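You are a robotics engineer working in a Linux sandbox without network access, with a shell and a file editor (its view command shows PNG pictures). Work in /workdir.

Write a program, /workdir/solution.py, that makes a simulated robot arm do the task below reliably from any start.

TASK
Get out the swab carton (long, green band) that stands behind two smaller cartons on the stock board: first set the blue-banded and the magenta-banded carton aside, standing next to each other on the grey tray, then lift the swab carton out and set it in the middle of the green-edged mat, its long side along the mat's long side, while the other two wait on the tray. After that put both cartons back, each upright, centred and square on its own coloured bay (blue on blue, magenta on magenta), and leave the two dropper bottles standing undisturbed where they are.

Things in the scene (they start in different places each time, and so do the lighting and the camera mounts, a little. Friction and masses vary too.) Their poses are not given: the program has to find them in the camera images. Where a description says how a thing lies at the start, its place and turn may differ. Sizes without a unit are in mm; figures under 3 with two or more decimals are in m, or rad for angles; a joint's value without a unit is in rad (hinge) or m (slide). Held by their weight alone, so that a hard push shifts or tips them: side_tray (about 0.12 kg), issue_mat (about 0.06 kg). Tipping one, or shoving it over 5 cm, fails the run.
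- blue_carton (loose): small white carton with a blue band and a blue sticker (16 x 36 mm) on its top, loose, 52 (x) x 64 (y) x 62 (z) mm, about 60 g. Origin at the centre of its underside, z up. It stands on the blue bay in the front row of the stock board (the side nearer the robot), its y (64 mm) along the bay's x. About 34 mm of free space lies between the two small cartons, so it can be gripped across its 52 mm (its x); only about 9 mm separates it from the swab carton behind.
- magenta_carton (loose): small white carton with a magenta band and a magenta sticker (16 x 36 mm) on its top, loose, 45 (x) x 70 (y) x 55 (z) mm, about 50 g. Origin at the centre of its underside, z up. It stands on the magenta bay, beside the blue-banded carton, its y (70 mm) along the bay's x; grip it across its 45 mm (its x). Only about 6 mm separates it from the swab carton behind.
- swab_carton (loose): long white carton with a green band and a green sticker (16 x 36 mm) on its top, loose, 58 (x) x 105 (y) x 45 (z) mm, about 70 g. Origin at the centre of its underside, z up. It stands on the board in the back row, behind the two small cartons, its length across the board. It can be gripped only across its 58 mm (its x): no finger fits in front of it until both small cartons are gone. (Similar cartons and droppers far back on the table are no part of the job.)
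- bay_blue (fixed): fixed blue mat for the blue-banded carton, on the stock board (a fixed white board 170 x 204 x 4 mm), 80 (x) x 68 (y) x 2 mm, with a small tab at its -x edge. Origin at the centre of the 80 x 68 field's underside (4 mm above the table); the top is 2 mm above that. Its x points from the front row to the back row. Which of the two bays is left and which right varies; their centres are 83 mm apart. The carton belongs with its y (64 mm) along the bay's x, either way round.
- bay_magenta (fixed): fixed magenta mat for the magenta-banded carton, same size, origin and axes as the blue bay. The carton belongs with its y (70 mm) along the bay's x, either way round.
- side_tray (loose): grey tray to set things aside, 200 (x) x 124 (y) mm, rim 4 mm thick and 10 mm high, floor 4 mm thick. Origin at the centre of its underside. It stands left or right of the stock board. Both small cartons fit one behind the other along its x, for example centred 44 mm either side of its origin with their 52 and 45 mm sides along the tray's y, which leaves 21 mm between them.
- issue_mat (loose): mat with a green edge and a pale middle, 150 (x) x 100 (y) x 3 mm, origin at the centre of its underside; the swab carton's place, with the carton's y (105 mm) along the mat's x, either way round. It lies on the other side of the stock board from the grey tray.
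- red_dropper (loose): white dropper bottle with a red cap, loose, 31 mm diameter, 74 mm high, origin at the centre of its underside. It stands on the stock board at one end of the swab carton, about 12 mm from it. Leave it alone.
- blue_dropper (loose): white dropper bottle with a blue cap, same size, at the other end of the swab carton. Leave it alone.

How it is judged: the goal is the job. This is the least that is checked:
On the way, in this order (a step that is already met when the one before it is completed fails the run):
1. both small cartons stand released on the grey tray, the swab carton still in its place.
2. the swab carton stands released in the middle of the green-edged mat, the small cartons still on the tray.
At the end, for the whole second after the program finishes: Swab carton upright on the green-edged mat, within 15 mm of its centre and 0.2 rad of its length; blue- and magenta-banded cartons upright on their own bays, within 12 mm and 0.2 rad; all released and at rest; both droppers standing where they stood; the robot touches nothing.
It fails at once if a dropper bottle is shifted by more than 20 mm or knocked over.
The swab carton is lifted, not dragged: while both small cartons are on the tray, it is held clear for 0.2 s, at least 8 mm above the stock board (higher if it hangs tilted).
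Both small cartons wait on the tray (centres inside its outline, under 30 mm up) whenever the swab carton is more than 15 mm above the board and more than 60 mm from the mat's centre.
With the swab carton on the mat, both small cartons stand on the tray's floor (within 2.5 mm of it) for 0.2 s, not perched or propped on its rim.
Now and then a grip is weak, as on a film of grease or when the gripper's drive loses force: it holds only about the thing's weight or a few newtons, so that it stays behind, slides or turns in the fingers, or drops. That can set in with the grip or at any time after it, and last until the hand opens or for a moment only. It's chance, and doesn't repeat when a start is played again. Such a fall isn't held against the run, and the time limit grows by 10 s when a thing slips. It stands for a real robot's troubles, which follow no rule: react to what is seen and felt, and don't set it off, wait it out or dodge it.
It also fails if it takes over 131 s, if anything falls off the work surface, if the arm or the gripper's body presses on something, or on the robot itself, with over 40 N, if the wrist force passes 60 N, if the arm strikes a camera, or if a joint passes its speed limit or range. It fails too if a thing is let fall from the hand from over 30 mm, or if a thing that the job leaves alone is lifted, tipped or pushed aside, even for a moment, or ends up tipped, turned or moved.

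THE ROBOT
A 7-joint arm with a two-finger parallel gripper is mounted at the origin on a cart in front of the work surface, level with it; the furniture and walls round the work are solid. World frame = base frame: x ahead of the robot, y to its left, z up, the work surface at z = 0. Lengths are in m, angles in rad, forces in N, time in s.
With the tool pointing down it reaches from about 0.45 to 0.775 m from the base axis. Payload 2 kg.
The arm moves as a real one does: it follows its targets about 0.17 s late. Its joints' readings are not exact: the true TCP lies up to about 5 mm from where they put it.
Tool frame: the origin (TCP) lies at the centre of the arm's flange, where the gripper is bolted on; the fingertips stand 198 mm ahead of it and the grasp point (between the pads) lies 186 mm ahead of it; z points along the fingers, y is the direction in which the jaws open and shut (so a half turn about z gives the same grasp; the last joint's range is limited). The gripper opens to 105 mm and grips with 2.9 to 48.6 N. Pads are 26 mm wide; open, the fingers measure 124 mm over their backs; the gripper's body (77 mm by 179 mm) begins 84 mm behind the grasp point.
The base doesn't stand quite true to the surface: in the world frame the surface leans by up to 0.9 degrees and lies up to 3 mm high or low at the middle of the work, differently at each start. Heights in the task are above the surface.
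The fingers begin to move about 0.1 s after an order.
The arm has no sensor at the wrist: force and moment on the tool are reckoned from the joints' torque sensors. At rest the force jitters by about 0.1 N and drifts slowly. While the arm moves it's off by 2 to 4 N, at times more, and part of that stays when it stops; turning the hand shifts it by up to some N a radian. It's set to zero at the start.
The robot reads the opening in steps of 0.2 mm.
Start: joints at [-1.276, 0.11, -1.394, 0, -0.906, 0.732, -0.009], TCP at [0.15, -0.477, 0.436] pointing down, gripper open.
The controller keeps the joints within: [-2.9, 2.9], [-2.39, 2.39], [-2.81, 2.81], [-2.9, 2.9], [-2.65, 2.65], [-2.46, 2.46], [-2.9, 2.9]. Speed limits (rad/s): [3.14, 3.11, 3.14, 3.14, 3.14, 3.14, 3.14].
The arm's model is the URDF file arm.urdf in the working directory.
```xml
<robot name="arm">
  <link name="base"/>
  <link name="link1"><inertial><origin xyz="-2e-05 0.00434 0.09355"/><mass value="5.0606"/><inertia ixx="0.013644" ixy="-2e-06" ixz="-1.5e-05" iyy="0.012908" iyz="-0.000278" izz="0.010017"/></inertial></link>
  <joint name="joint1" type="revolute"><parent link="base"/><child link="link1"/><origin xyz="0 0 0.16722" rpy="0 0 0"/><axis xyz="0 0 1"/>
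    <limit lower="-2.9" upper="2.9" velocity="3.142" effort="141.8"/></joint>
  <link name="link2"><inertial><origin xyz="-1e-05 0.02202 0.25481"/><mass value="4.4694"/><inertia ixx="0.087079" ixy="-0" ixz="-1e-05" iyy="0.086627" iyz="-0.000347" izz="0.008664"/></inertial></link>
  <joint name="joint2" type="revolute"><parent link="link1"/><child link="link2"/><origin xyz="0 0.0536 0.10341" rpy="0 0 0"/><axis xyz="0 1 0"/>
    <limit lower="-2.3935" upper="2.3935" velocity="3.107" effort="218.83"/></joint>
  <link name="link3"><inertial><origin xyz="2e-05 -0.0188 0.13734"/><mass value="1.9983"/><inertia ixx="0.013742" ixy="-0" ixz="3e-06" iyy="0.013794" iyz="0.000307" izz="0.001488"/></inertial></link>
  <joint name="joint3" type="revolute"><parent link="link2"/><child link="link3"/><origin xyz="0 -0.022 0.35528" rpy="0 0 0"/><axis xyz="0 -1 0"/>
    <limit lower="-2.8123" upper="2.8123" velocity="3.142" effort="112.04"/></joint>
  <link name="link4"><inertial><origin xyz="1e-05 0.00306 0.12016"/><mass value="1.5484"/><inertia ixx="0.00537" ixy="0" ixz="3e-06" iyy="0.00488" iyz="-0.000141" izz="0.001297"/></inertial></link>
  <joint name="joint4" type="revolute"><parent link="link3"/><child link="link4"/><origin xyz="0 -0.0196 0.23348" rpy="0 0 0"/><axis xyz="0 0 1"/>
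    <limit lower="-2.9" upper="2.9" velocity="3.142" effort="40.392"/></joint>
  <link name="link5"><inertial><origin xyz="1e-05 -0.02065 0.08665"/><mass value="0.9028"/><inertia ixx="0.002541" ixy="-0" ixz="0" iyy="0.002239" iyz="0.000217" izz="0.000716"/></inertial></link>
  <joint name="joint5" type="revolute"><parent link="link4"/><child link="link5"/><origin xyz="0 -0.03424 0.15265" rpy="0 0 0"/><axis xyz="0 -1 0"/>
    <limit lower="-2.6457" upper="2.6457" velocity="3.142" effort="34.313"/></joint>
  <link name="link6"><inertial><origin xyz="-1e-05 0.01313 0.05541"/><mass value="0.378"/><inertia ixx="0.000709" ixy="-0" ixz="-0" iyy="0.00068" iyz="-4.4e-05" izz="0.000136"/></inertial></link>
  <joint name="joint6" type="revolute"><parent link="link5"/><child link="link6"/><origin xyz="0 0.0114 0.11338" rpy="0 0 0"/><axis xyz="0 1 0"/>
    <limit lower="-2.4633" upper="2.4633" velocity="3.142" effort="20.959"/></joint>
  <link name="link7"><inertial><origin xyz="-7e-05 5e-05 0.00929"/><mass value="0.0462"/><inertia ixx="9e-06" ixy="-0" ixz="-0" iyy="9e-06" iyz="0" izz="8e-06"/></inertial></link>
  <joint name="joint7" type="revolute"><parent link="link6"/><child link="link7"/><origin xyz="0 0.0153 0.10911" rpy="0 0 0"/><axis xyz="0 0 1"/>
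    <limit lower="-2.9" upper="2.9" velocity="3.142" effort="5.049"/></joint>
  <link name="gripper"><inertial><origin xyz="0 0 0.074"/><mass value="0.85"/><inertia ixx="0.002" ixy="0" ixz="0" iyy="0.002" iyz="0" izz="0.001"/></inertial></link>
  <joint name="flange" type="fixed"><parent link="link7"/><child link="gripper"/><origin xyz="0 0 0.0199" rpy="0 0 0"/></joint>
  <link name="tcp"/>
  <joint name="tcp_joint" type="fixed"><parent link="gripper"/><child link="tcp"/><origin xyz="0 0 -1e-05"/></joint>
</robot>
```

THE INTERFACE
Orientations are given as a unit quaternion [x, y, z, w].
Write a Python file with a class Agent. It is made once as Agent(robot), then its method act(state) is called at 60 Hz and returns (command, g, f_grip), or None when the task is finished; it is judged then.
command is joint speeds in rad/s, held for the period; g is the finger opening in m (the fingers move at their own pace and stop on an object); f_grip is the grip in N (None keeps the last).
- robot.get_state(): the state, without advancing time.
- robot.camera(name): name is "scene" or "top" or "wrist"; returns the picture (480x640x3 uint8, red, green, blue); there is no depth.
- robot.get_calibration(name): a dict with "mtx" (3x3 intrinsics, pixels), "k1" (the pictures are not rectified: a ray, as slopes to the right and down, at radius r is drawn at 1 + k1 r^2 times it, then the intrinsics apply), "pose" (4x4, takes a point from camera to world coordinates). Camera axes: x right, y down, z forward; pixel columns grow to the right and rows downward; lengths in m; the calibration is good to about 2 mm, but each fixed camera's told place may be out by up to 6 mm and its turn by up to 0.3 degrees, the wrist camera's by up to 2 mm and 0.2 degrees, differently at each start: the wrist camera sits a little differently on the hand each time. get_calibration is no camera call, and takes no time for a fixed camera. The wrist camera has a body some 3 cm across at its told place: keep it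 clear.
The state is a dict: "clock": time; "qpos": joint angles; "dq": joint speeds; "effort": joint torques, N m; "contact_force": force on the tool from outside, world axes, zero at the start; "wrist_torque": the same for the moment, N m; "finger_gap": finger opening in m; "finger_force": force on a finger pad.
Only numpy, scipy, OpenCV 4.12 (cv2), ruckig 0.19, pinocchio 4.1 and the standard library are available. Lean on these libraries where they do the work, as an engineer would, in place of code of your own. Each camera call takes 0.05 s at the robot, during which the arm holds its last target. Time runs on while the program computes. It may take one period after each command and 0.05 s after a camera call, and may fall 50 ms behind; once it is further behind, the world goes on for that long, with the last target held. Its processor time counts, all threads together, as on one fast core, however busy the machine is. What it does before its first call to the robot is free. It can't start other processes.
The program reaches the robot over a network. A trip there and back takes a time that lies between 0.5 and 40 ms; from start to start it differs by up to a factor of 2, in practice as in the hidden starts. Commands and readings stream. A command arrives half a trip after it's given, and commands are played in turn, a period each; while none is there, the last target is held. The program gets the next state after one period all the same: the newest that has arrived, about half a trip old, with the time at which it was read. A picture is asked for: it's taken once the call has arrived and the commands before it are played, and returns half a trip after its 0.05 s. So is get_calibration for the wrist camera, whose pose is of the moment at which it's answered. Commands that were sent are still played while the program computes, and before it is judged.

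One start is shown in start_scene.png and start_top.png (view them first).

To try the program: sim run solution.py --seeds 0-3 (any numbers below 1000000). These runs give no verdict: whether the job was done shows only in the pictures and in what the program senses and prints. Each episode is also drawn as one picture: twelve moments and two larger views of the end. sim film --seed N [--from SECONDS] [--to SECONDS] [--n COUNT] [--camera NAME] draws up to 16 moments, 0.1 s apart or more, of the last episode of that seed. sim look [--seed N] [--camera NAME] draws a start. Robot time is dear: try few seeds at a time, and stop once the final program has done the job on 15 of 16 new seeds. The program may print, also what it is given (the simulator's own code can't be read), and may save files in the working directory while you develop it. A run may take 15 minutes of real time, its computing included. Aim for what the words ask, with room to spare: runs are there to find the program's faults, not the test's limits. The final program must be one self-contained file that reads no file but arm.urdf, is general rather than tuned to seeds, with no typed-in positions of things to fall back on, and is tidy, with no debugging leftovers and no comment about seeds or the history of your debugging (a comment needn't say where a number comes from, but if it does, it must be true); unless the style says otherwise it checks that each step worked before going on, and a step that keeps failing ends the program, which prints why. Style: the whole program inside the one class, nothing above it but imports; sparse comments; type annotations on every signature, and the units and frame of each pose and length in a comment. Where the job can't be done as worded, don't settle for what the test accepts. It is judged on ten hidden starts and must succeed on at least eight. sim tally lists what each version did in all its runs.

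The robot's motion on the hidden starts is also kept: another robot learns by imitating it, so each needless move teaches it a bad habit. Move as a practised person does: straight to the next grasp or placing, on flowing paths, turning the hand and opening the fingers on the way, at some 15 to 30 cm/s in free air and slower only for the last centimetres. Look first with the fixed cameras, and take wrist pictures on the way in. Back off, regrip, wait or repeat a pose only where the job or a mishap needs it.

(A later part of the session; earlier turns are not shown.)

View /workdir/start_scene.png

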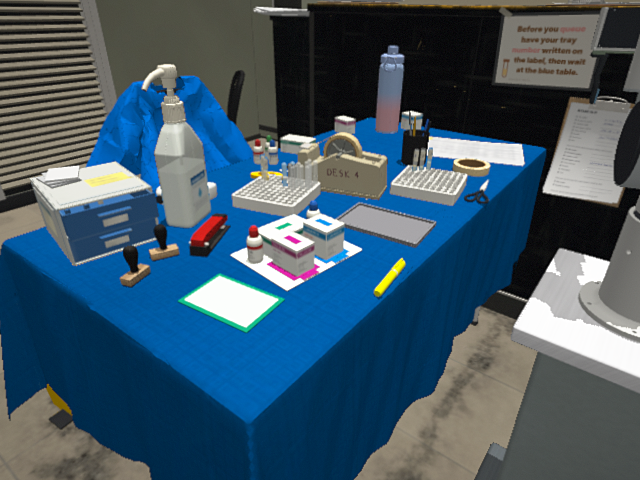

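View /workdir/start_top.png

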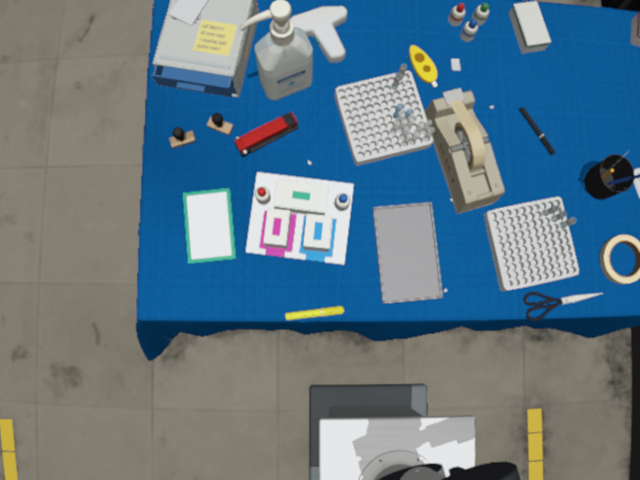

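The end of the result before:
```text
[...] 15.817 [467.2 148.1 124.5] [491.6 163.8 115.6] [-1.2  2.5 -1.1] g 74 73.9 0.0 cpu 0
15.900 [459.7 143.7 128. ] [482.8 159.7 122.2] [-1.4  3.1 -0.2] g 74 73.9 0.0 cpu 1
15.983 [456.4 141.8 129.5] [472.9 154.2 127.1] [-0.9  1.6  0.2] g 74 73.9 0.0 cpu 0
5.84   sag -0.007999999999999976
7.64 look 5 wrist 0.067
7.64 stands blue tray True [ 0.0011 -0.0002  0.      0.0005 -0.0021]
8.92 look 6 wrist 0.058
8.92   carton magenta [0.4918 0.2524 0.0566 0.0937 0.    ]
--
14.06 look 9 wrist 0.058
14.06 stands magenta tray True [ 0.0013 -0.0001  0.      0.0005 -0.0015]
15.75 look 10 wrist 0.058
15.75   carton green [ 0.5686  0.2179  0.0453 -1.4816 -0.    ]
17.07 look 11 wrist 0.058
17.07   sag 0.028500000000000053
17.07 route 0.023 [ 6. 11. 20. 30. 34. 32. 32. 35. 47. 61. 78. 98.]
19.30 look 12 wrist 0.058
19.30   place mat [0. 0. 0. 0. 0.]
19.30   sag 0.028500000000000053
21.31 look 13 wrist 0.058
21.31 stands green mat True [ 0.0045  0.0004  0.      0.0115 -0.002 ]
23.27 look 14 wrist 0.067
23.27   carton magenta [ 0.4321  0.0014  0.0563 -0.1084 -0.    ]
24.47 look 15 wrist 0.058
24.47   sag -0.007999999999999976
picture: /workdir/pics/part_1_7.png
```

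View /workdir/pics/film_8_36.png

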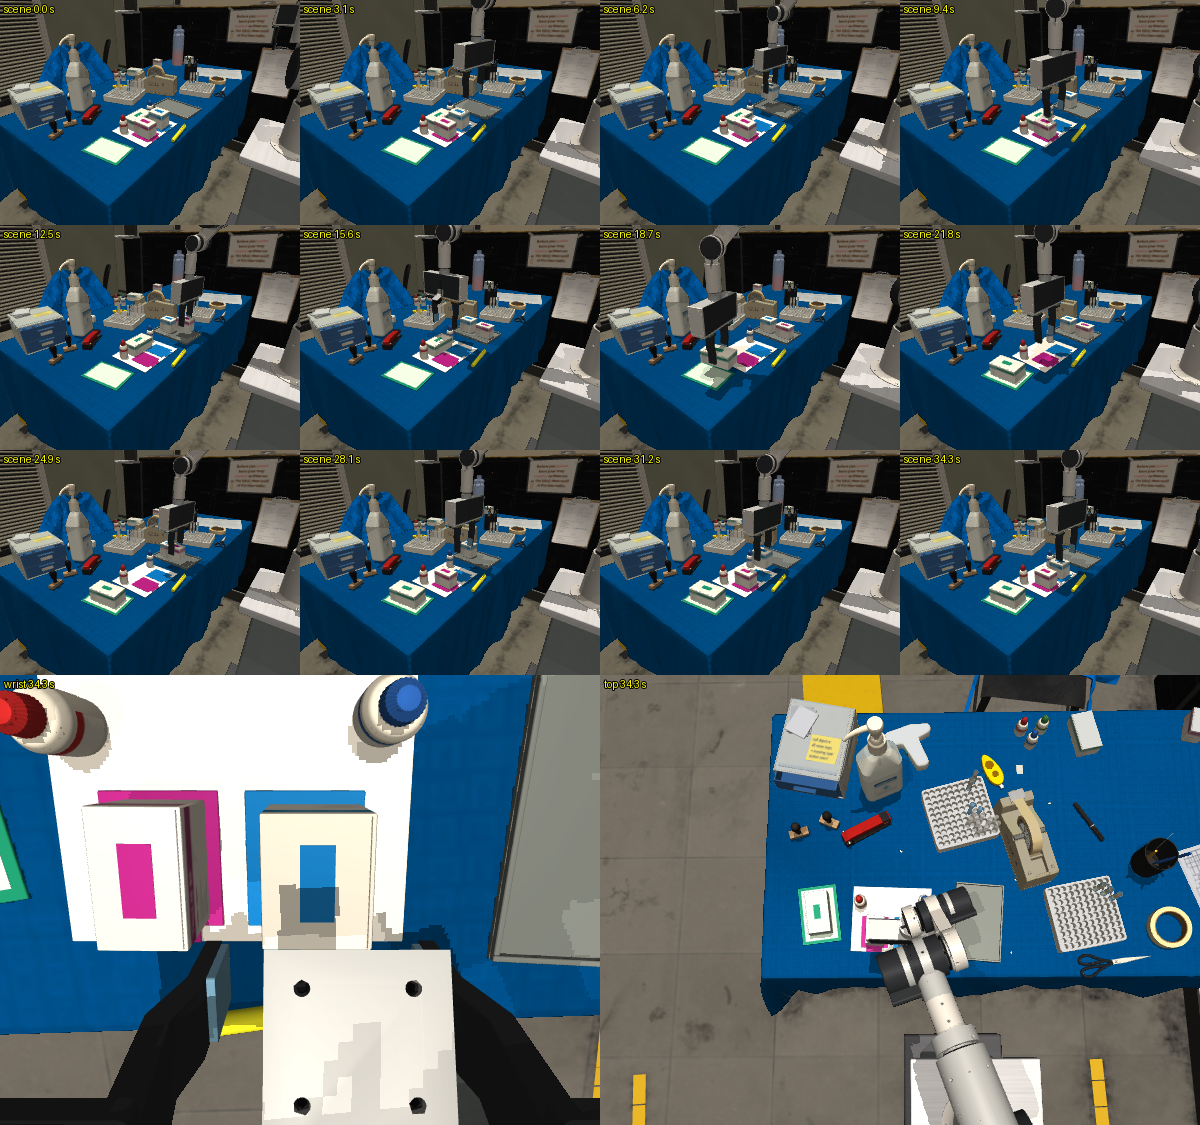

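```bash
cd /workdir; python3 - <<'E'
import pickle,cv2,numpy as np
from solution import Agent
a=Agent.__new__(Agent);O=[]
for k,idx in ((61485,(17,18,14)),(27447,(11,12,8)),(77277,(11,12,8)),(36064,(11,12,8))):
    L,V,E=pickle.load(open(f'data/r_{k}.pkl','rb'))
    print([e[6:] for e in E if 'place' in e])
    for j,i in enumerate(idx):
        v=V[i];I=v['image'][...,::-1].copy();n='tray' if j==2 else 'mat'
        F=a.frame_of(v['places'][n])
        if j:
          for u in a.project(v,a.outline(a.PLACES[n],14,.8)[0]@F[:3,:3].T+F[:3,3]): cv2.circle(I,tuple(np.round(u).astype(int)),2,(0,0,255),-1)
        if j<2:
          line=np.array([[[.0525,0,.016-d] for d in np.arange(-.018,.045,.003)]]);print(a.colours(dict(v,pose=v['mount']),line)[0].astype(int).tolist())
        O.append(I)
cv2.imwrite('m.png',np.vstack([np.hstack(O[i:i+3]) for i in range(0,12,3)]))
E
```

View /workdir/m.png

```text
[' place tray [-0.0003 -0.004   0.0021 -0.0123  0.    ]', '  place tray [0. 0. 0. 0. 0.]', '  place mat [0. 0. 0. 0. 0.]', '  place blue [ 0.0004 -0.0005 -0.0001  0.0155  0.    ]', '  place magenta [-0.0003 -0.0001  0.0007 -0.0029  0.    ]']
[[217, 211, 198], [217, 212, 198], [216, 211, 199], [218, 213, 201], [216, 210, 198], [218, 212, 200], [216, 211, 198], [216, 211, 199], [221, 217, 203], [144, 140, 132], [87, 86, 80], [63, 76, 69], [39, 62, 55], [44, 64, 58], [62, 74, 65], [95, 94, 90], [98, 94, 90], [95, 94, 89], [95, 94, 89], [96, 94, 90], [94, 92, 88]]
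[[126, 123, 116], [125, 121, 115], [126, 124, 117], [124, 122, 114], [124, 121, 114], [125, 123, 115], [124, 122, 115], [125, 121, 114], [128, 124, 117], [96, 94, 88], [82, 79, 77], [51, 63, 56], [36, 55, 48], [33, 51, 44], [56, 60, 56], [82, 79, 75], [79, 77, 73], [79, 78, 74], [81, 81, 76], [82, 80, 77], [81, 80, 78]]
[' place tray [ 0.001  -0.0017  0.0013  0.0025  0.    ]', '  place tray [0. 0. 0. 0. 0.]', '  place mat [0. 0. 0. 0. 0.]', '  place magenta [ 0.0012 -0.0026  0.0008  0.0047  0.    ]', '  place blue [ 0.0002 -0.0035  0.0012 -0.0173  0.    ]']
[[125, 122, 112], [125, 121, 113], [126, 122, 112], [127, 121, 113], [128, 123, 113], [125, 120, 112], [127, 122, 113], [128, 122, 113], [117, 112, 103], [106, 102, 96], [88, 91, 84], [58, 74, 65], [66, 80, 71], [71, 79, 71], [106, 102, 96], [105, 102, 95], [104, 101, 94], [106, 103, 96], [106, 103, 96], [106, 102, 96], [106, 103, 96]]
[[125, 121, 112], [126, 122, 111], [125, 122, 112], [125, 121, 111], [125, 121, 113], [126, 122, 112], [126, 122, 112], [126, 122, 113], [125, 120, 111], [125, 120, 111], [111, 107, 100], [106, 101, 95], [78, 86, 78], [48, 68, 60], [59, 77, 68], [60, 74, 65], [104, 101, 95], [102, 98, 92], [102, 98, 93], [101, 99, 92], [101, 99, 93]]
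[' place tray [ 0.0021  0.0055 -0.0009  0.0022  0.    ]', '  place tray [0. 0. 0. 0. 0.]', '  place mat [-0.0001  0.0029 -0.0004  0.0058  0.    ]', '  place magenta [0. 0. 0. 0. 0.]', '  place blue [0. 0. 0. 0. 0.]']
[[222, 223, 219], [222, 222, 218], [221, 222, 218], [221, 222, 219], [221, 222, 218], [221, 222, 218], [221, 221, 217], [228, 225, 222], [35, 161, 114], [45, 165, 120], [50, 166, 122], [50, 165, 121], [48, 164, 122], [47, 163, 121], [51, 167, 123], [50, 166, 122], [49, 167, 122], [49, 166, 120], [50, 167, 121], [51, 169, 123], [50, 167, 121]]
[[205, 208, 205], [205, 207, 205], [206, 207, 205], [206, 208, 206], [208, 210, 208], [182, 181, 172], [96, 91, 81], [73, 73, 67], [19, 47, 36], [46, 61, 53], [31, 53, 43], [85, 81, 74], [86, 83, 75], [84, 82, 74], [86, 81, 75], [84, 81, 74], [86, 83, 75], [84, 81, 73], [85, 81, 75], [85, 83, 74], [134, 127, 116]]
[' place tray [ 0.0011 -0.0001  0.0004 -0.0017  0.    ]', '  place tray [0. 0. 0. 0. 0.]', '  place mat [0. 0. 0. 0. 0.]', '  place magenta [-0.0014  0.0035  0.0008  0.0213  0.    ]', '  place blue [0. 0. 0. 0. 0.]']
[[188, 189, 185], [188, 188, 185], [186, 187, 184], [189, 189, 185], [187, 187, 185], [188, 189, 184], [188, 188, 185], [189, 188, 185], [184, 184, 180], [113, 112, 106], [79, 77, 73], [45, 59, 53], [36, 56, 50], [27, 49, 42], [49, 59, 54], [78, 79, 74], [78, 77, 74], [78, 78, 75], [79, 79, 77], [78, 77, 73], [79, 79, 76]]
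[[177, 177, 173], [177, 176, 174], [177, 177, 175], [176, 176, 173], [177, 177, 175], [177, 177, 174], [177, 178, 174], [177, 177, 174], [172, 173, 169], [113, 112, 106], [86, 85, 81], [46, 62, 57], [39, 60, 53], [29, 53, 45], [56, 66, 60], [87, 87, 83], [87, 85, 82], [85, 86, 81], [85, 85, 81], [86, 86, 82], [87, 88, 83]]
```

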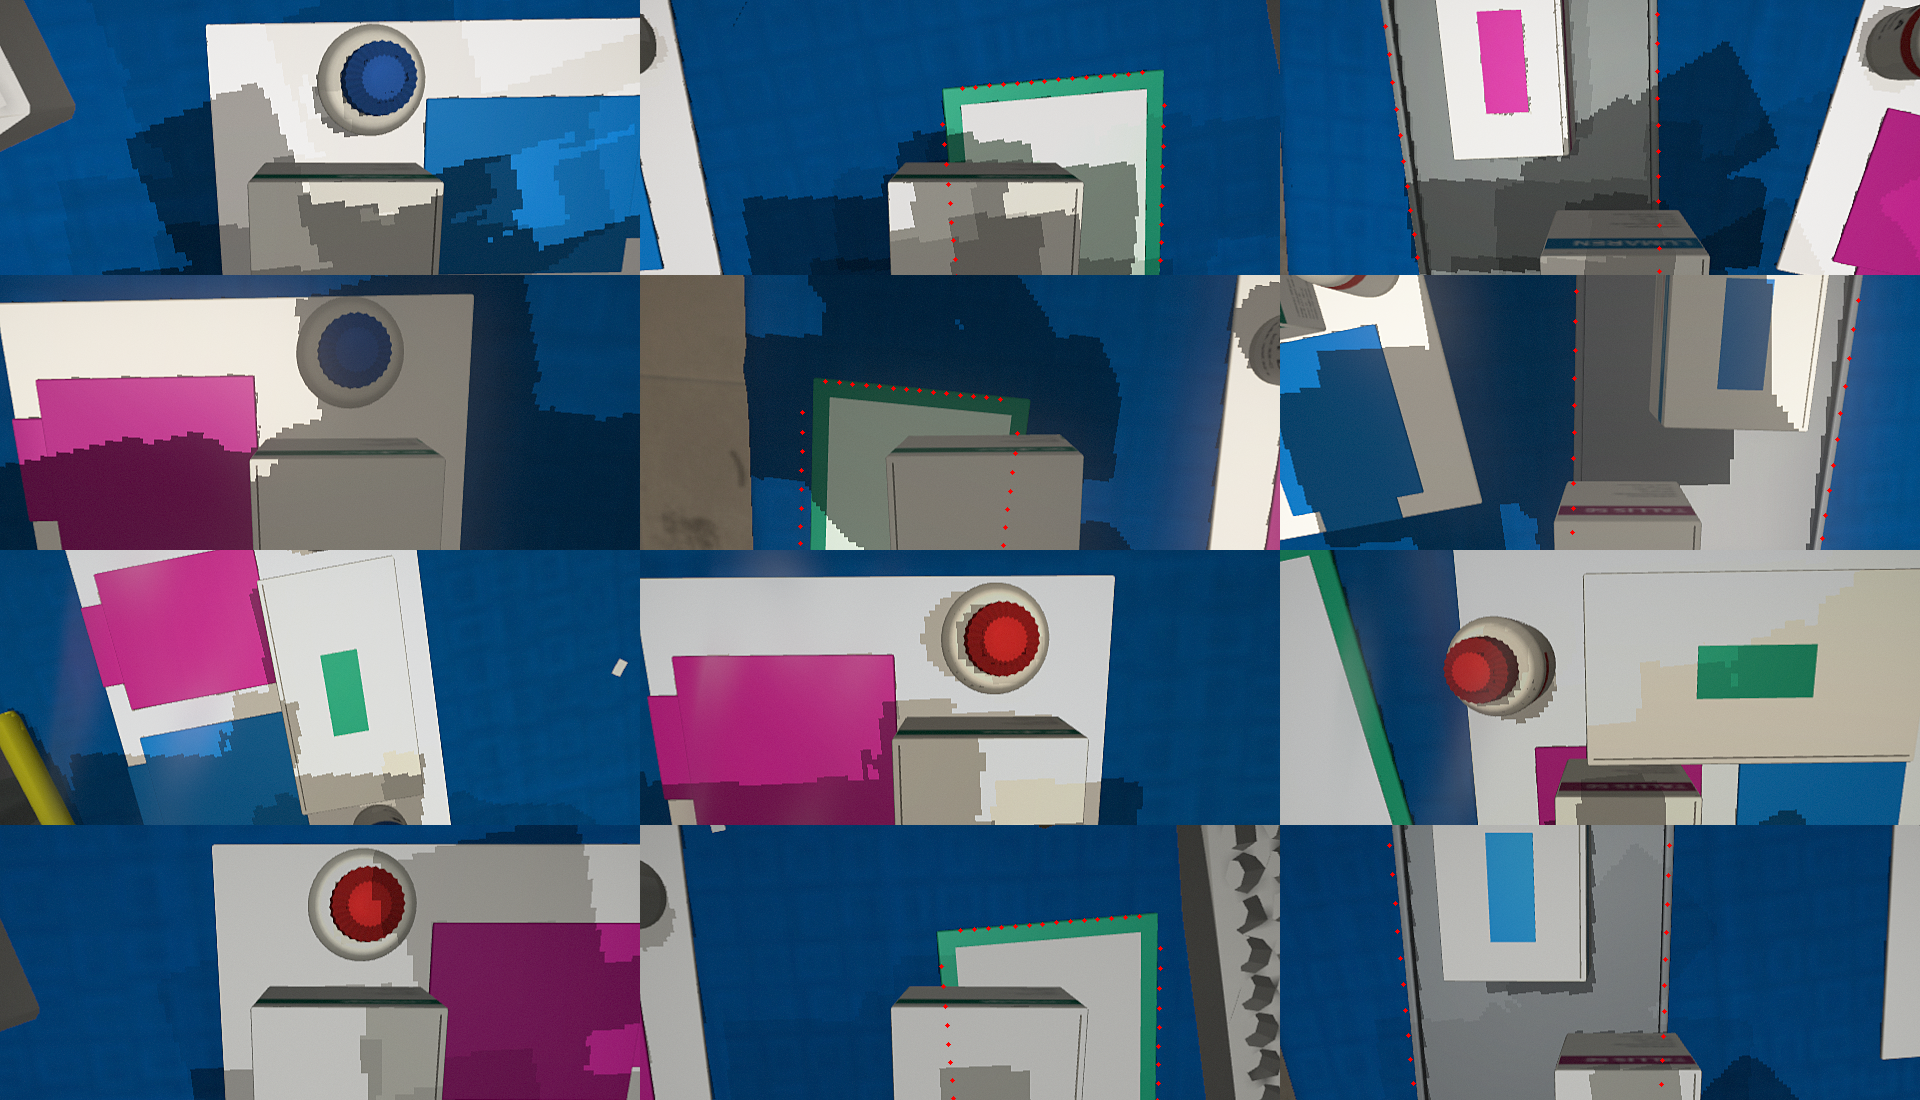

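```bash
cd /workdir; python3 - <<'E'
s=open('solution.py').read()
def R(a,b):
    global s
    assert s.count(a)==1,(a,s.count(a)); s=s.replace(a,b)
R('''        sides = np.sum(good.reshape(4, -1).sum(axis=1) >= 3)
        return fitted if good.sum() >= 0.6 * visible.sum() and sides >= 3 else None''','''        sides = good.reshape(4, -1).sum(axis=1) >= 3
        pinned = sides[::2].any() and sides[1::2].any() and sides.sum() >= len(free) - 1
        return fitted if pinned and good.sum() >= 0.5 * visible.sum() else None''')
a=s.index("        pose = self.fit(view, self.places[place]");b=s.index("    def goal(")
s=s[:a]+'''        """Updates a place's world pose, its height too unless the carried carton hides a side."""
        known = self.places[place]
        for free in ((0, 1, 2, 3), (0, 1, 3)):
            pose = self.fit(view, known, self.PLACES[place], place, 0.009, free)
            if pose is not None and abs(pose[2] - known[2]) < 0.008:
                self.places[place] = self.at_height(pose, (pose[2] + known[2]) / 2)
                return

'''+s[b:]
R("rgb.min(axis=1) < 0.6 * rgb.max(axis=1)]","rgb @ self.CONTRAST[name] > 0.05 * rgb.sum(axis=1)]")
R('"blue": (94, 106), "magenta": (145, 170), "green": (68, 92)','"blue": (94, 116), "magenta": (140, 172), "green": (64, 92)')
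open('solution.py','w').write(s)
E
python3 l.py 77277 | head -9
cat > t4.py <<'E'
import pickle,cv2,numpy as np,sys
from solution import Agent
np.set_printoptions(precision=1,suppress=True,linewidth=200)
a=Agent.__new__(Agent)
for k in sys.argv[1:]:
    L,V,E=pickle.load(open(f'data/r_{k}.pkl','rb'));a.mount=V[0]['mount'];print('==',k)
    for v in V:
        if v['cam']=='top':
            for n,m in(('tray',a.plain_grey_mask(v)),('mat',a.hue_mask(v,'green'))):
                r=a.rectangles(v,m,a.PLACES[n],a.PLACES[n][2],.2);f=a.find_flat(v,m,n);print(n,[x*1e3 for x in r],None if f is None else f*1e3)
    for e in E:
        w=e.split()
        if w[1]=='look': v=V[int(w[2])]
        if w[1]=='carton': n=w[2]
        if w[1]=='place':
            a.places={k:p.copy() for k,p in v['places'].items()};a.refine_place(v,w[2]);print(w[2],(a.places[w[2]]-v['places'][w[2]])*1e3,end=' ')
        if w[1]=='sag': print(n,round(a.band_depth(v,n)*1e3,1),end=' ')
        if w[1]=='stands':print()
E
python3 t4.py 61485 27447 77277 36064
```

```text
0.06 look 0 top 0.058
0.06   carton blue [ 0.4582  0.1608  0.066  -0.0358 -0.    ]
0.06   carton magenta [ 0.4611  0.2454  0.059  -0.0425  0.    ]
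0.06   carton green [0.5294 0.2013 0.049  1.5522 0.    ]
2.77 look 1 wrist 0.05
2.77   carton blue None
2.77   carton magenta None
2.77   carton green None
3.26 look 2 wrist 0.05
== 61485
tray [array([515.7, 412.2,  10. , 146.8,   0. ])] [515.5 411.2  10.  163.4   0. ]
mat [array([449.6, -88.7,   3. , -85.6,  -0. ])] [449.6 -88.7   3.  -85.5  -0. ]
magenta -11.0 tray [ -0.3  -4.1   2.1 -12.1   0. ] magenta -11.0 
blue -9.0 
blue -11.0 
blue -10.5 tray [0. 0. 0. 0. 0.] blue -10.5 
green -1.0 mat [ 0.7  0.2  0.  -0.5  0. ] green -1.0 
blue -8.0 blue [ 0.4 -0.5 -0.  15.   0. ] blue -8.0 
magenta -9.0 magenta [-0.3 -0.1  0.7 -3.3  0. ] magenta -9.0 
== 27447
tray [array([ 478.5,    0.5,   10. , -108.6,   -0. ])] [ 478.6    1.1   10.  -109.1   -0. ]
mat [array([457.2, 464.1,   3. , -20.6,  -0. ])] [457.6 463.8   3.  -15.3  -0. ]
blue -9.0 tray [ 1.1 -1.6  1.3  1.9  0. ] blue -9.0 
magenta -11.5 tray [0. 0. 0. 0. 0.] magenta -11.5 
green -3.0 mat [ 1.3 -4.7  0.   5.4  0. ] green 2.5 
magenta -9.5 magenta [ 1.1 -2.6  0.8  3.9  0. ] magenta -9.5 
blue -10.0 blue [  0.2  -3.5   1.2 -17.    0. ] blue -10.0 
== 77277
tray [array([483.9, -20.7,  10. , -83.1,  -0. ])] [483.2 -20.3  10.  -88.9  -0. ]
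mat [array([506.7, 388.8,   3. , 125.3,   0. ])] [506.7 388.9   3.  125.    0. ]
blue -10.0 tray [ 2.1  5.6 -0.9  1.4  0. ] blue -10.0 
magenta -12.5 tray [0. 0. 0. 0. 0.] magenta -12.5 
green -12.0 mat [-0.1  2.9 -0.4  5.8  0. ] green -12.0 
magenta -11.5 magenta [-0.6  3.   0.   3.6  0. ] magenta -11.5 
blue -9.5 blue [-0.3  5.   0.  -3.5  0. ] blue -9.5 
== 36064
tray [array([ 495. ,  400.4,   10. , -131. ,   -0. ])] [ 494.7  399.6   10.  -131.1   -0. ]
mat [array([ 458.1, -138. ,    3. ,   40.9,    0. ])] [ 458.2 -137.9    3.    42.9    0. ]
blue -10.0 tray [ 1.1 -0.2  0.5 -1.7  0. ] blue -10.0 
magenta -10.5 tray [0. 0. 0. 0. 0.] magenta -10.0 
green -1.5 mat [0.8 1.3 0.  0.8 0. ] green -1.5 
magenta -10.5 magenta [-1.4  3.4  0.7 22.1  0. ] magenta -10.5 
blue -9.0 blue [ -0.9   0.    0.  -24.9   0. ] blue -9.0
```

```bash
cd /workdir; python3 l.py 77277 | head -32; python3 v.py 77277 1 2 3 6 7 8
```

View /workdir/m.png

```text
0.06 look 0 top 0.058
0.06   carton blue [ 0.4582  0.1608  0.066  -0.0358 -0.    ]
0.06   carton magenta [ 0.4611  0.2454  0.059  -0.0425  0.    ]
0.06   carton green [0.5294 0.2013 0.049  1.5522 0.    ]
2.77 look 1 wrist 0.05
2.77   carton blue None
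2.77   carton magenta None
2.77   carton green None
3.26 look 2 wrist 0.05
3.26   carton blue [ 0.4597  0.1636  0.0647 -0.0365 -0.    ]
4.42 look 3 wrist 0.058
4.42   sag -0.009999999999999978
4.42 route 0.043 [ 8. 13. 15. 18. 26. 26. 29. 23. 40. 56. 72. 88.]
5.85 look 4 wrist 0.05
5.85   place tray [ 0.0021  0.0055 -0.0009  0.0022  0.    ]
5.85   sag -0.009499999999999977
7.97 look 5 wrist 0.05
7.97 stands blue tray True [ 0.0021 -0.0005  0.      0.0011 -0.0015]
8.84 look 6 wrist 0.058
8.84   carton blue [ 0.5327 -0.0226  0.0628 -0.0801 -0.    ]
8.84   carton magenta None
8.84   carton green [0.5316 0.2045 0.0457 1.5251 0.    ]
9.32 look 7 wrist 0.05
9.32   carton magenta [ 0.462   0.2478  0.0579 -0.058  -0.    ]
10.52 look 8 wrist 0.058
10.52   sag -0.011499999999999979
10.52 route 0.034 [ 5. 12. 17. 20. 23. 27. 41. 42. 31. 29. 28. 27.]
12.13 look 9 wrist 0.05
12.13   place tray [0. 0. 0. 0. 0.]
12.13   sag -0.011499999999999979
13.88 look 10 wrist 0.05
13.88 stands magenta tray True [ 0.0005 -0.0005  0.     -0.0003 -0.0022]
```

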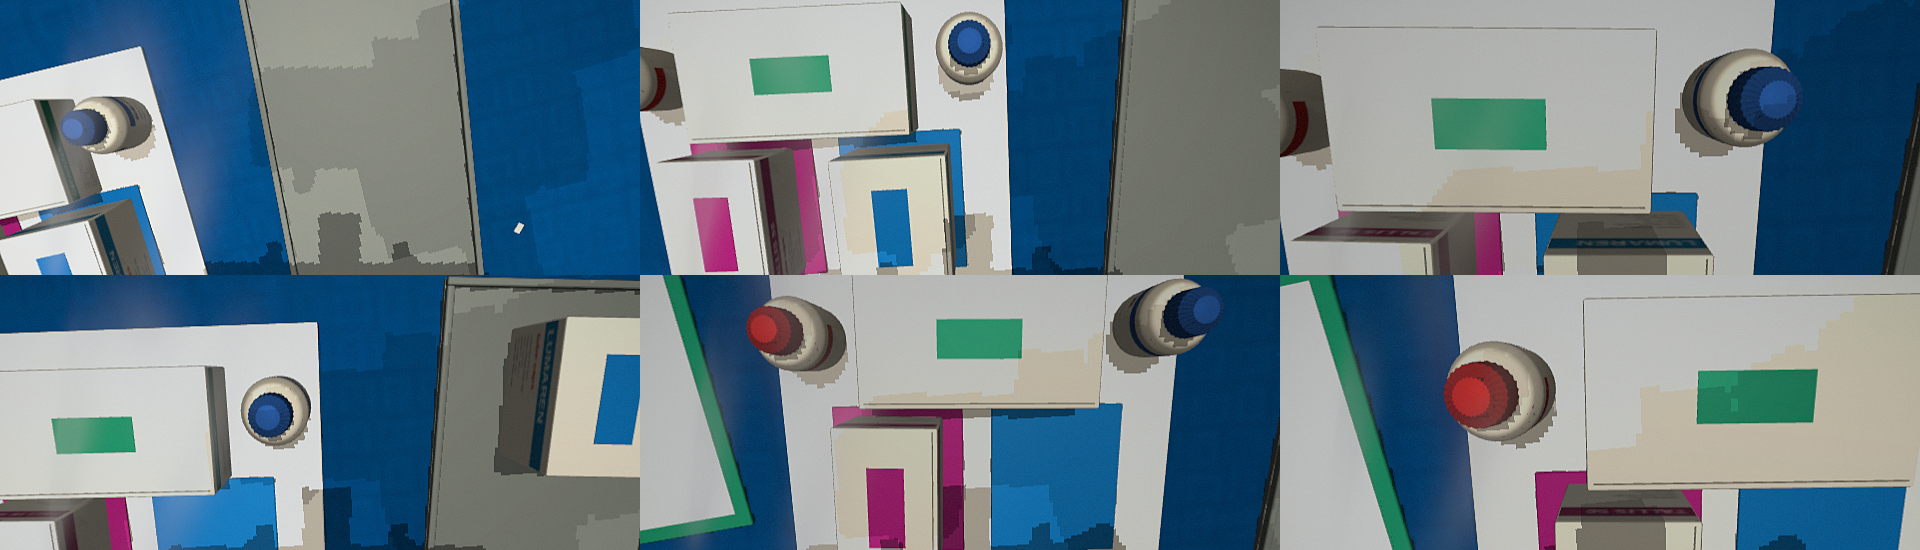

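```bash
cd /workdir; python3 - <<'E'
s=open('solution.py').read()
def R(a,b):
    global s
    assert s.count(a)==1,(a,s.count(a)); s=s.replace(a,b)
R("            self.registered = True\n","")
R("follow(0.65)","follow(0.5)")
R('''        seen = self.find_carton(self.look("wrist"), name, self.cartons[name][2])
''','''        view = self.look("wrist")
        if not self.registered:
            self.register(view)
            self.registered = True
        seen = self.find_carton(view, name, self.cartons[name][2])
''')
R('''        self.cartons[name] = self.facing(seen, above[3])
''','''        self.cartons[name] = self.facing(seen, above[3])
        if self.finger_room(name) < 0.006:
            raise self.Failure("no room for a finger beside it")
''')
R('''self.CARTONS[name][1] + self.JAW_ROOM[name]''','''self.CARTONS[name][1] + np.clip(self.finger_room(name), 0.008, self.JAW_ROOM[name])''')
a=s.index("    def clearance(");b=s.index("        beyond = along")
s=s[:a]+'''    def neighbours(self, name: str, poses: np.ndarray, count: int) -> tuple[np.ndarray, np.ndarray, np.ndarray]:
        """The other loose things as discs round a carton at each world pose: |x|, gap to its side, radius [m]."""
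        points = np.vstack([self.outline(self.CARTONS[other], count, 1.0)[0] @ self.frame_of(pose)[:3, :3].T + pose[:3]
                            for other, pose in self.cartons.items() if other != name]
                           + [pose[:3] for pose in self.droppers])
        radii = np.r_[np.zeros(len(points) - 2), [self.DROPPER[0] / 2] * 2]
        local = ((points[:, :2] @ [1, 1j]) - (poses[..., None, :2] @ [1, 1j])) * np.exp(-1j * poses[..., 3:4])
        return np.abs(local.real), np.abs(local.imag) - self.CARTONS[name][1] / 2, radii

    def finger_room(self, name: str) -> float:
        """Play [m] that a finger has on the tighter side of a carton."""
        along, across, radii = self.neighbours(name, self.cartons[name], 20)
        return np.min((across - radii)[along - radii < self.FINGER[0] / 2], initial=np.inf) - self.FINGER[1]

    def clearance(self, name: str, poses: np.ndarray) -> np.ndarray:
        """Level distance [m] from a gripped carton at each world pose to the other loose things."""
        along, across, radii = self.neighbours(name, poses, 4)
'''+s[b:]
R("np.maximum(along, across) - 0.014","np.maximum(along - self.FINGER[0] / 2, across - self.FINGER[1])")
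R("    FINGERTIP =","    FINGER = (0.026, 0.010)  # m along the hand's x and y\n    FINGERTIP =")
R("(0.012, 0.15) if","(0.010, 0.12) if")
R("TRIES = 4","TRIES = 5")
open('solution.py','w').write(s)
E
cat > fault.txt <<'E'

Logged=Agent
class Agent(Logged):
    when=None;done=None
    def carry(s,n,goal):
        if s.done is None: s.done=set();s.rng=np.random.default_rng(int(s.views[0]['image'].sum()))
        g=super().carry(n,goal);next(g);key=(n,'green' in [k[0] for k in s.done] and n!='green')
        if key not in s.done:
            s.done.add(key);d=s.rng.uniform(.4,s.time_left()+.1);s.when=s.state['clock']+d;print(' drop',n,round(s.when,1),round(d,2),'of',round(s.time_left(),2))
        yield
        yield from g
    def fault(s,o):
        if s.when and s.when<s.state['clock']<s.when+.2: return o[0],o[1]+.0135,o[2]
        return o
E
cat solution.py wrap.txt fault.txt > devf.py; sim run devf.py --seeds 1,25,39
```

```text
seed 1: stopped at 40.29 s: the force at the wrist passed 60 N (40.29 s, 0.05 s of it while the program computed)
  peaks (forces smoothed over 0.04 s; joint_speed as a share of its limit): {'wrist_N': 60.61, 'joint_speed': 0.5}
  printed:
     drop blue 6.0 1.39 of 1.63
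    blue carton: it slipped out of the fingers
    8.0 blue tray False [ -17.1   21.9   -2.2 -436.9]
    12.8 blue tray True [0.8 2.5 0.  0.6]
     drop magenta 16.2 0.85 of 1.83
    magenta carton: it slipped out of the fingers
    18.3 magenta tray False [   8.6 -196.7    2.8  197.1]
    23.3 magenta tray True [ 0.2  2.5  0.  -5.6]
     drop green 27.5 1.36 of 2.24
    green carton: it slipped out of the fingers
    29.8 green mat False [ -23.2  117.8   -3.8 -698.7]
    34.9 green mat True [ 2.9  1.2  0.  -5.9]
     drop magenta 39.9 1.76 of 1.84
seed 25: ran (42.73 s, 0.12 s of it while the program computed)
  peaks (forces smoothed over 0.04 s; joint_speed as a share of its limit): {'wrist_N': 15.59, 'joint_speed': 0.54}
  printed:
     drop magenta 5.3 0.62 of 1.74
    magenta carton: it slipped out of the fingers
    7.4 magenta tray False [-56.2 227.5   2.1 105.9]
    12.4 magenta tray True [1.3 1.5 0.  2.4]
     drop blue 15.7 0.65 of 2.02
    blue carton: it slipped out of the fingers
    17.7 blue tray False [   9.3  309.7    1.8 -225.7]
    22.9 blue tray True [1.1 1.2 0.  3.7]
     drop green 27.1 1.09 of 2.22
    green carton: it slipped out of the fingers
    29.3 green mat False [ -77.4 -114.     2.  1119.8]
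    34.4 green mat True [0.6 2.2 0.  0.6]
     drop blue 38.4 0.79 of 2.02
    blue carton: it slipped out of the fingers
    Stopped: the blue carton is not standing upright anywhere near the hand
    log 77948
seed 39: ran (9.97 s)
  peaks (forces smoothed over 0.04 s; joint_speed as a share of its limit): {'wrist_N': 4.87, 'joint_speed': 0.29}
  printed:
     drop blue 5.8 1.13 of 1.6
    blue carton: it slipped out of the fingers
    Stopped: the blue carton is not standing upright anywhere near the hand
    log 19989
seed 1 drawn, picture: /workdir/pics/film_11_1.png
seed 25 drawn, picture: /workdir/pics/film_11_25.png
seed 39 drawn, picture: /workdir/pics/film_11_39.png
3 run
```

```bash
cd /workdir; sim film --seed 1 --from 39.6 --to 40.3 --n 8 --camera wrist; python3 - <<'E'
import cv2,numpy as np,pickle
A=[cv2.imread(f'pics/film_11_{k}.png')[675:] for k in (1,25,39)]
B=[np.hstack([v['image'][...,::-1] for v in pickle.load(open(f'data/r_{k}.pkl','rb'))[1][-2:]])[:,:1200] for k in (77948,19989)]
cv2.imwrite('m.png',np.vstack(A+B))
E
cp $(ls -t pics/part*|head -1) m2.png
```

View /workdir/m.png

View /workdir/m2.png

```text
picture: /workdir/pics/part_2_1.png
```

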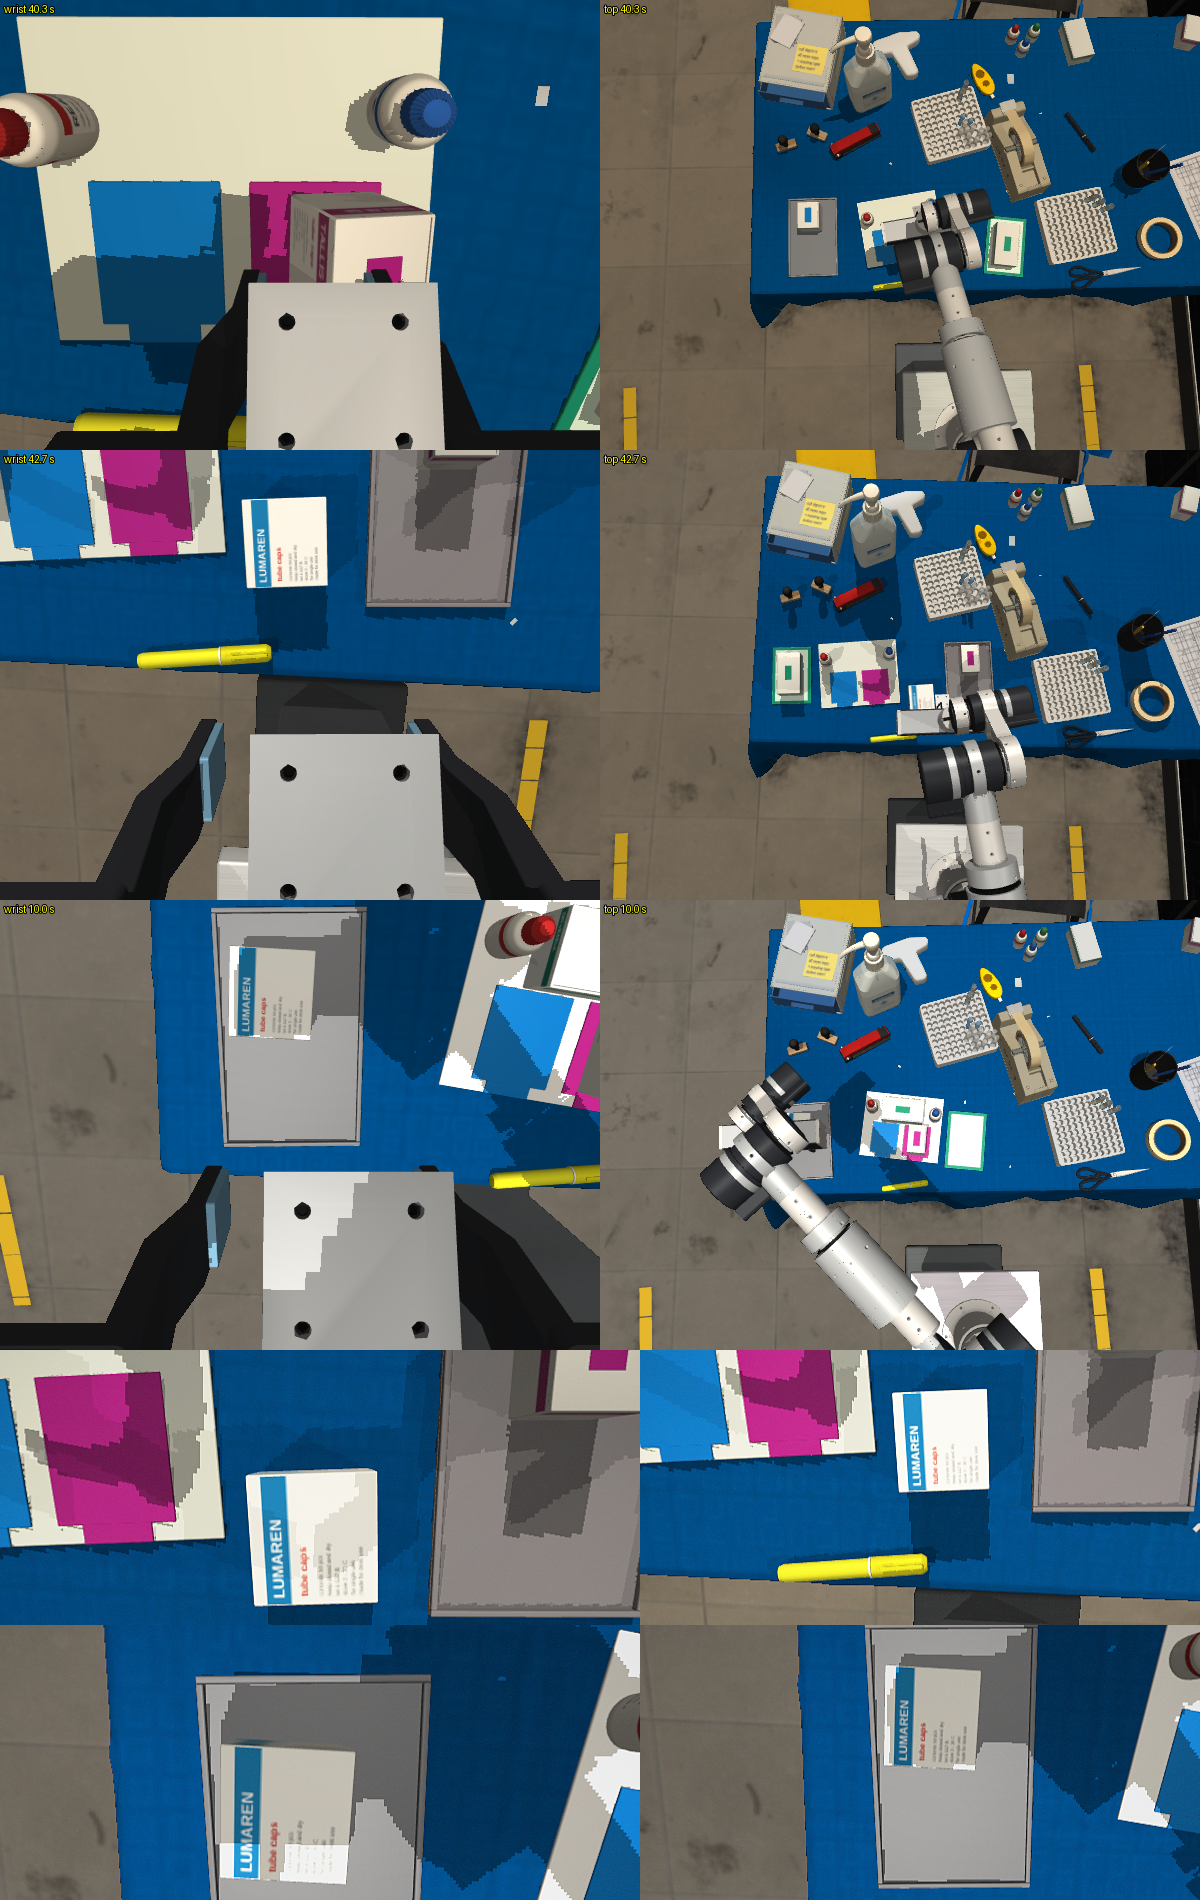

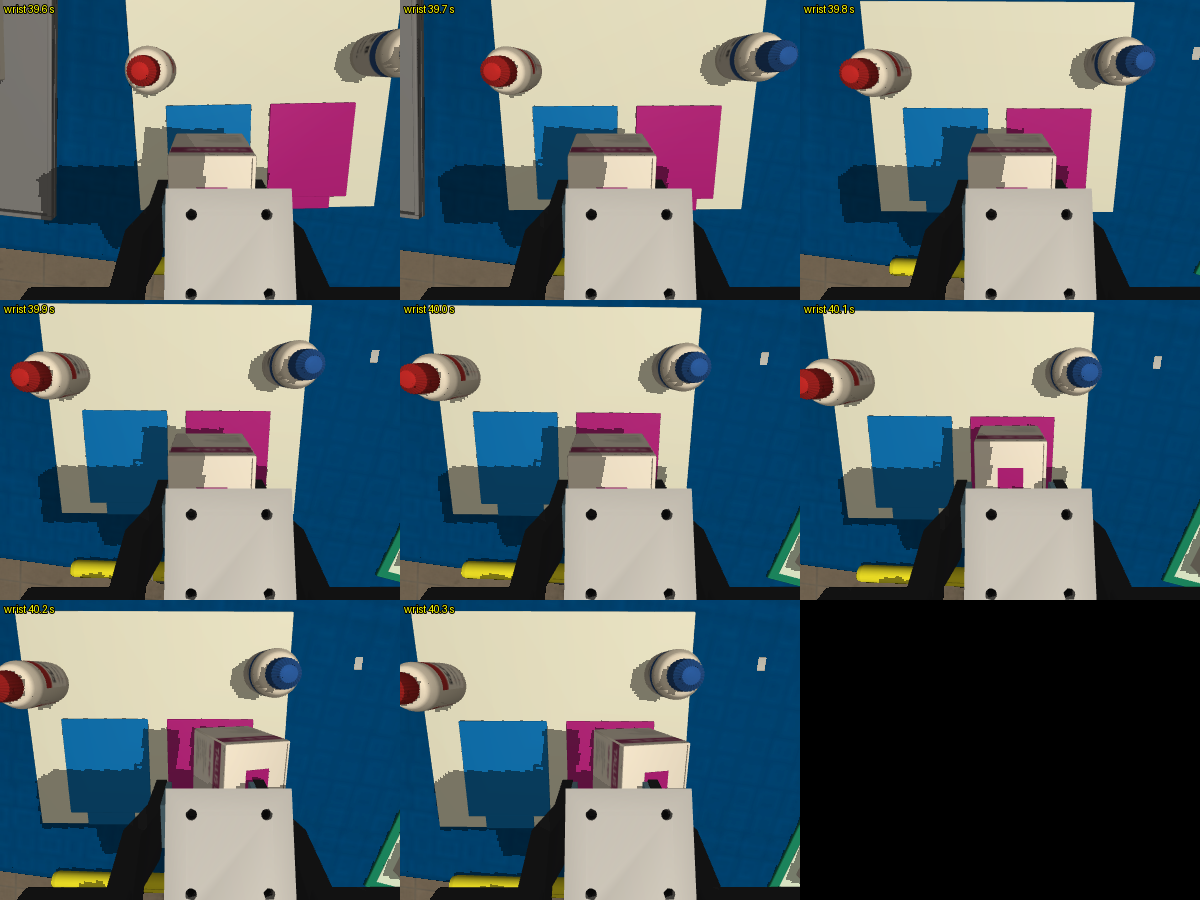

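```bash
cd /workdir; python3 - <<'E'
s=open('solution.py').read()
def R(a,b):
    global s
    assert s.count(a)==1,(a,s.count(a)); s=s.replace(a,b)
R("GRASP_DEPTH = 0.016","GRASP_DEPTH = 0.015");R("CARRY_LIFT = 0.042","CARRY_LIFT = 0.033");R("TOUCH = 4.0","TOUCH = 4.5")
R("    SPEED = 0.28  # m/s\n","    SPEED = 0.28  # m/s, empty hand\n    CARRY_SPEED = 0.20  # m/s\n")
R("self.move(list(route[1:]), overlap=0.25)","self.move(list(route[1:]), self.CARRY_SPEED, overlap=0.22)")
R("self.move([slow], 0.16, overlap=0.25)","self.move([slow], 0.06, overlap=0.28)")
R("0.016, overlap=0.18)","0.016, overlap=0.15)")
R('''        if not self.holds(name):
            raise self.Failure("it slipped''','''        if self.state["finger_gap"] < self.CARTONS[name][1] - 0.002:
            raise self.Failure("it slipped''')
R("forces = []  # N, world z, while still in the air","forces = deque(maxlen=7)  # N, world z, while still in the air")
R('''        """Slows to rest along the path and drops the rest of it."""
        for slowed in np.linspace(0.0, 1.0, 15):
            self.time -= slowed * self.PERIOD
''','''        """Slows to rest along the path, sinking no further, and drops the rest of it."""
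        floor = self.hand_pose()[2]  # m, world z
        for slowed in np.linspace(0.0, 1.0, 15):
            self.time -= slowed * self.PERIOD
            self.origin[2] += np.clip(floor - self.target(self.time + self.PERIOD)[2], 0.0, 0.004)
''')
R("while self.time_left() > 0.22:","while self.time_left() > 0.28:")
open('solution.py','w').write(s)
w=open('wrap.txt').read()
w=w.replace("    def fault","""    def lower(s,n,p,sl,seat):
        yield from super().lower(n,p,sl,seat);s.tz=round(1e3*(s.hand_pose()[2]+s.GRASP_DEPTH-s.goal(n,p,sl)[2]),1)
    tz=None
    def fault""").replace("(e[:4]*1000).round(1))","(e[[0,1,3]]*1000).round(1),'touch',s.tz)")
open('wrap.txt','w').write(w)
E
sed 's/s.rng.uniform(.4,s.time_left()+.1)/s.time_left()+[-.15,-.08,0,.06,-.03][len(s.done)-1]/' fault.txt > fault2.txt
cat solution.py wrap.txt fault.txt > devf.py; cat solution.py wrap.txt fault2.txt > devf2.py; sim run devf.py --seeds 25,39; sim run devf2.py --seeds 1
```

```text
seed 25: ran (9.59 s)
  peaks (forces smoothed over 0.04 s; joint_speed as a share of its limit): {'wrist_N': 16.15, 'joint_speed': 0.2}
  printed:
     drop magenta 5.3 0.66 of 1.97
    magenta carton: it slipped out of the fingers
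    Stopped: the magenta carton is not standing upright anywhere near the hand
    log 77948
seed 39: ran (10.12 s, 0.05 s of it while the program computed)
  peaks (forces smoothed over 0.04 s; joint_speed as a share of its limit): {'wrist_N': 4.81, 'joint_speed': 0.22}
  printed:
     drop blue 5.9 1.23 of 1.78
    blue carton: it slipped out of the fingers
    Stopped: the blue carton is not standing upright anywhere near the hand
    log 19989
seed 25 drawn, picture: /workdir/pics/film_13_25.png
seed 39 drawn, picture: /workdir/pics/film_13_39.png
2 run
seed 1: stopped at 35.48 s: the force at the wrist passed 60 N (35.48 s)
  peaks (forces smoothed over 0.04 s; joint_speed as a share of its limit): {'wrist_N': 61.37, 'joint_speed': 0.38}
  printed:
     drop blue 6.2 1.67 of 1.82
    blue carton: not seen where it was set down
    8.0 blue tray True [-3.  -7.7 20.7] touch 33.0
     drop magenta 12.5 2.03 of 2.11
    13.5 magenta tray True [ 2.5  2.5 53.3] touch 27.2
     drop green 19.0 2.7 of 2.7
    20.1 green mat False [ 9.5  0.6 39. ] touch 18.9
    24.3 green mat True [ 0.7  1.2 -2.1] touch 0.6
     drop magenta 29.7 2.19 of 2.13
    30.9 magenta magenta True [0.3 2.3 2.4] touch 14.6
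     drop blue 35.1 1.78 of 1.81
seed 1 drawn, picture: /workdir/pics/film_14_1.png
1 run
```

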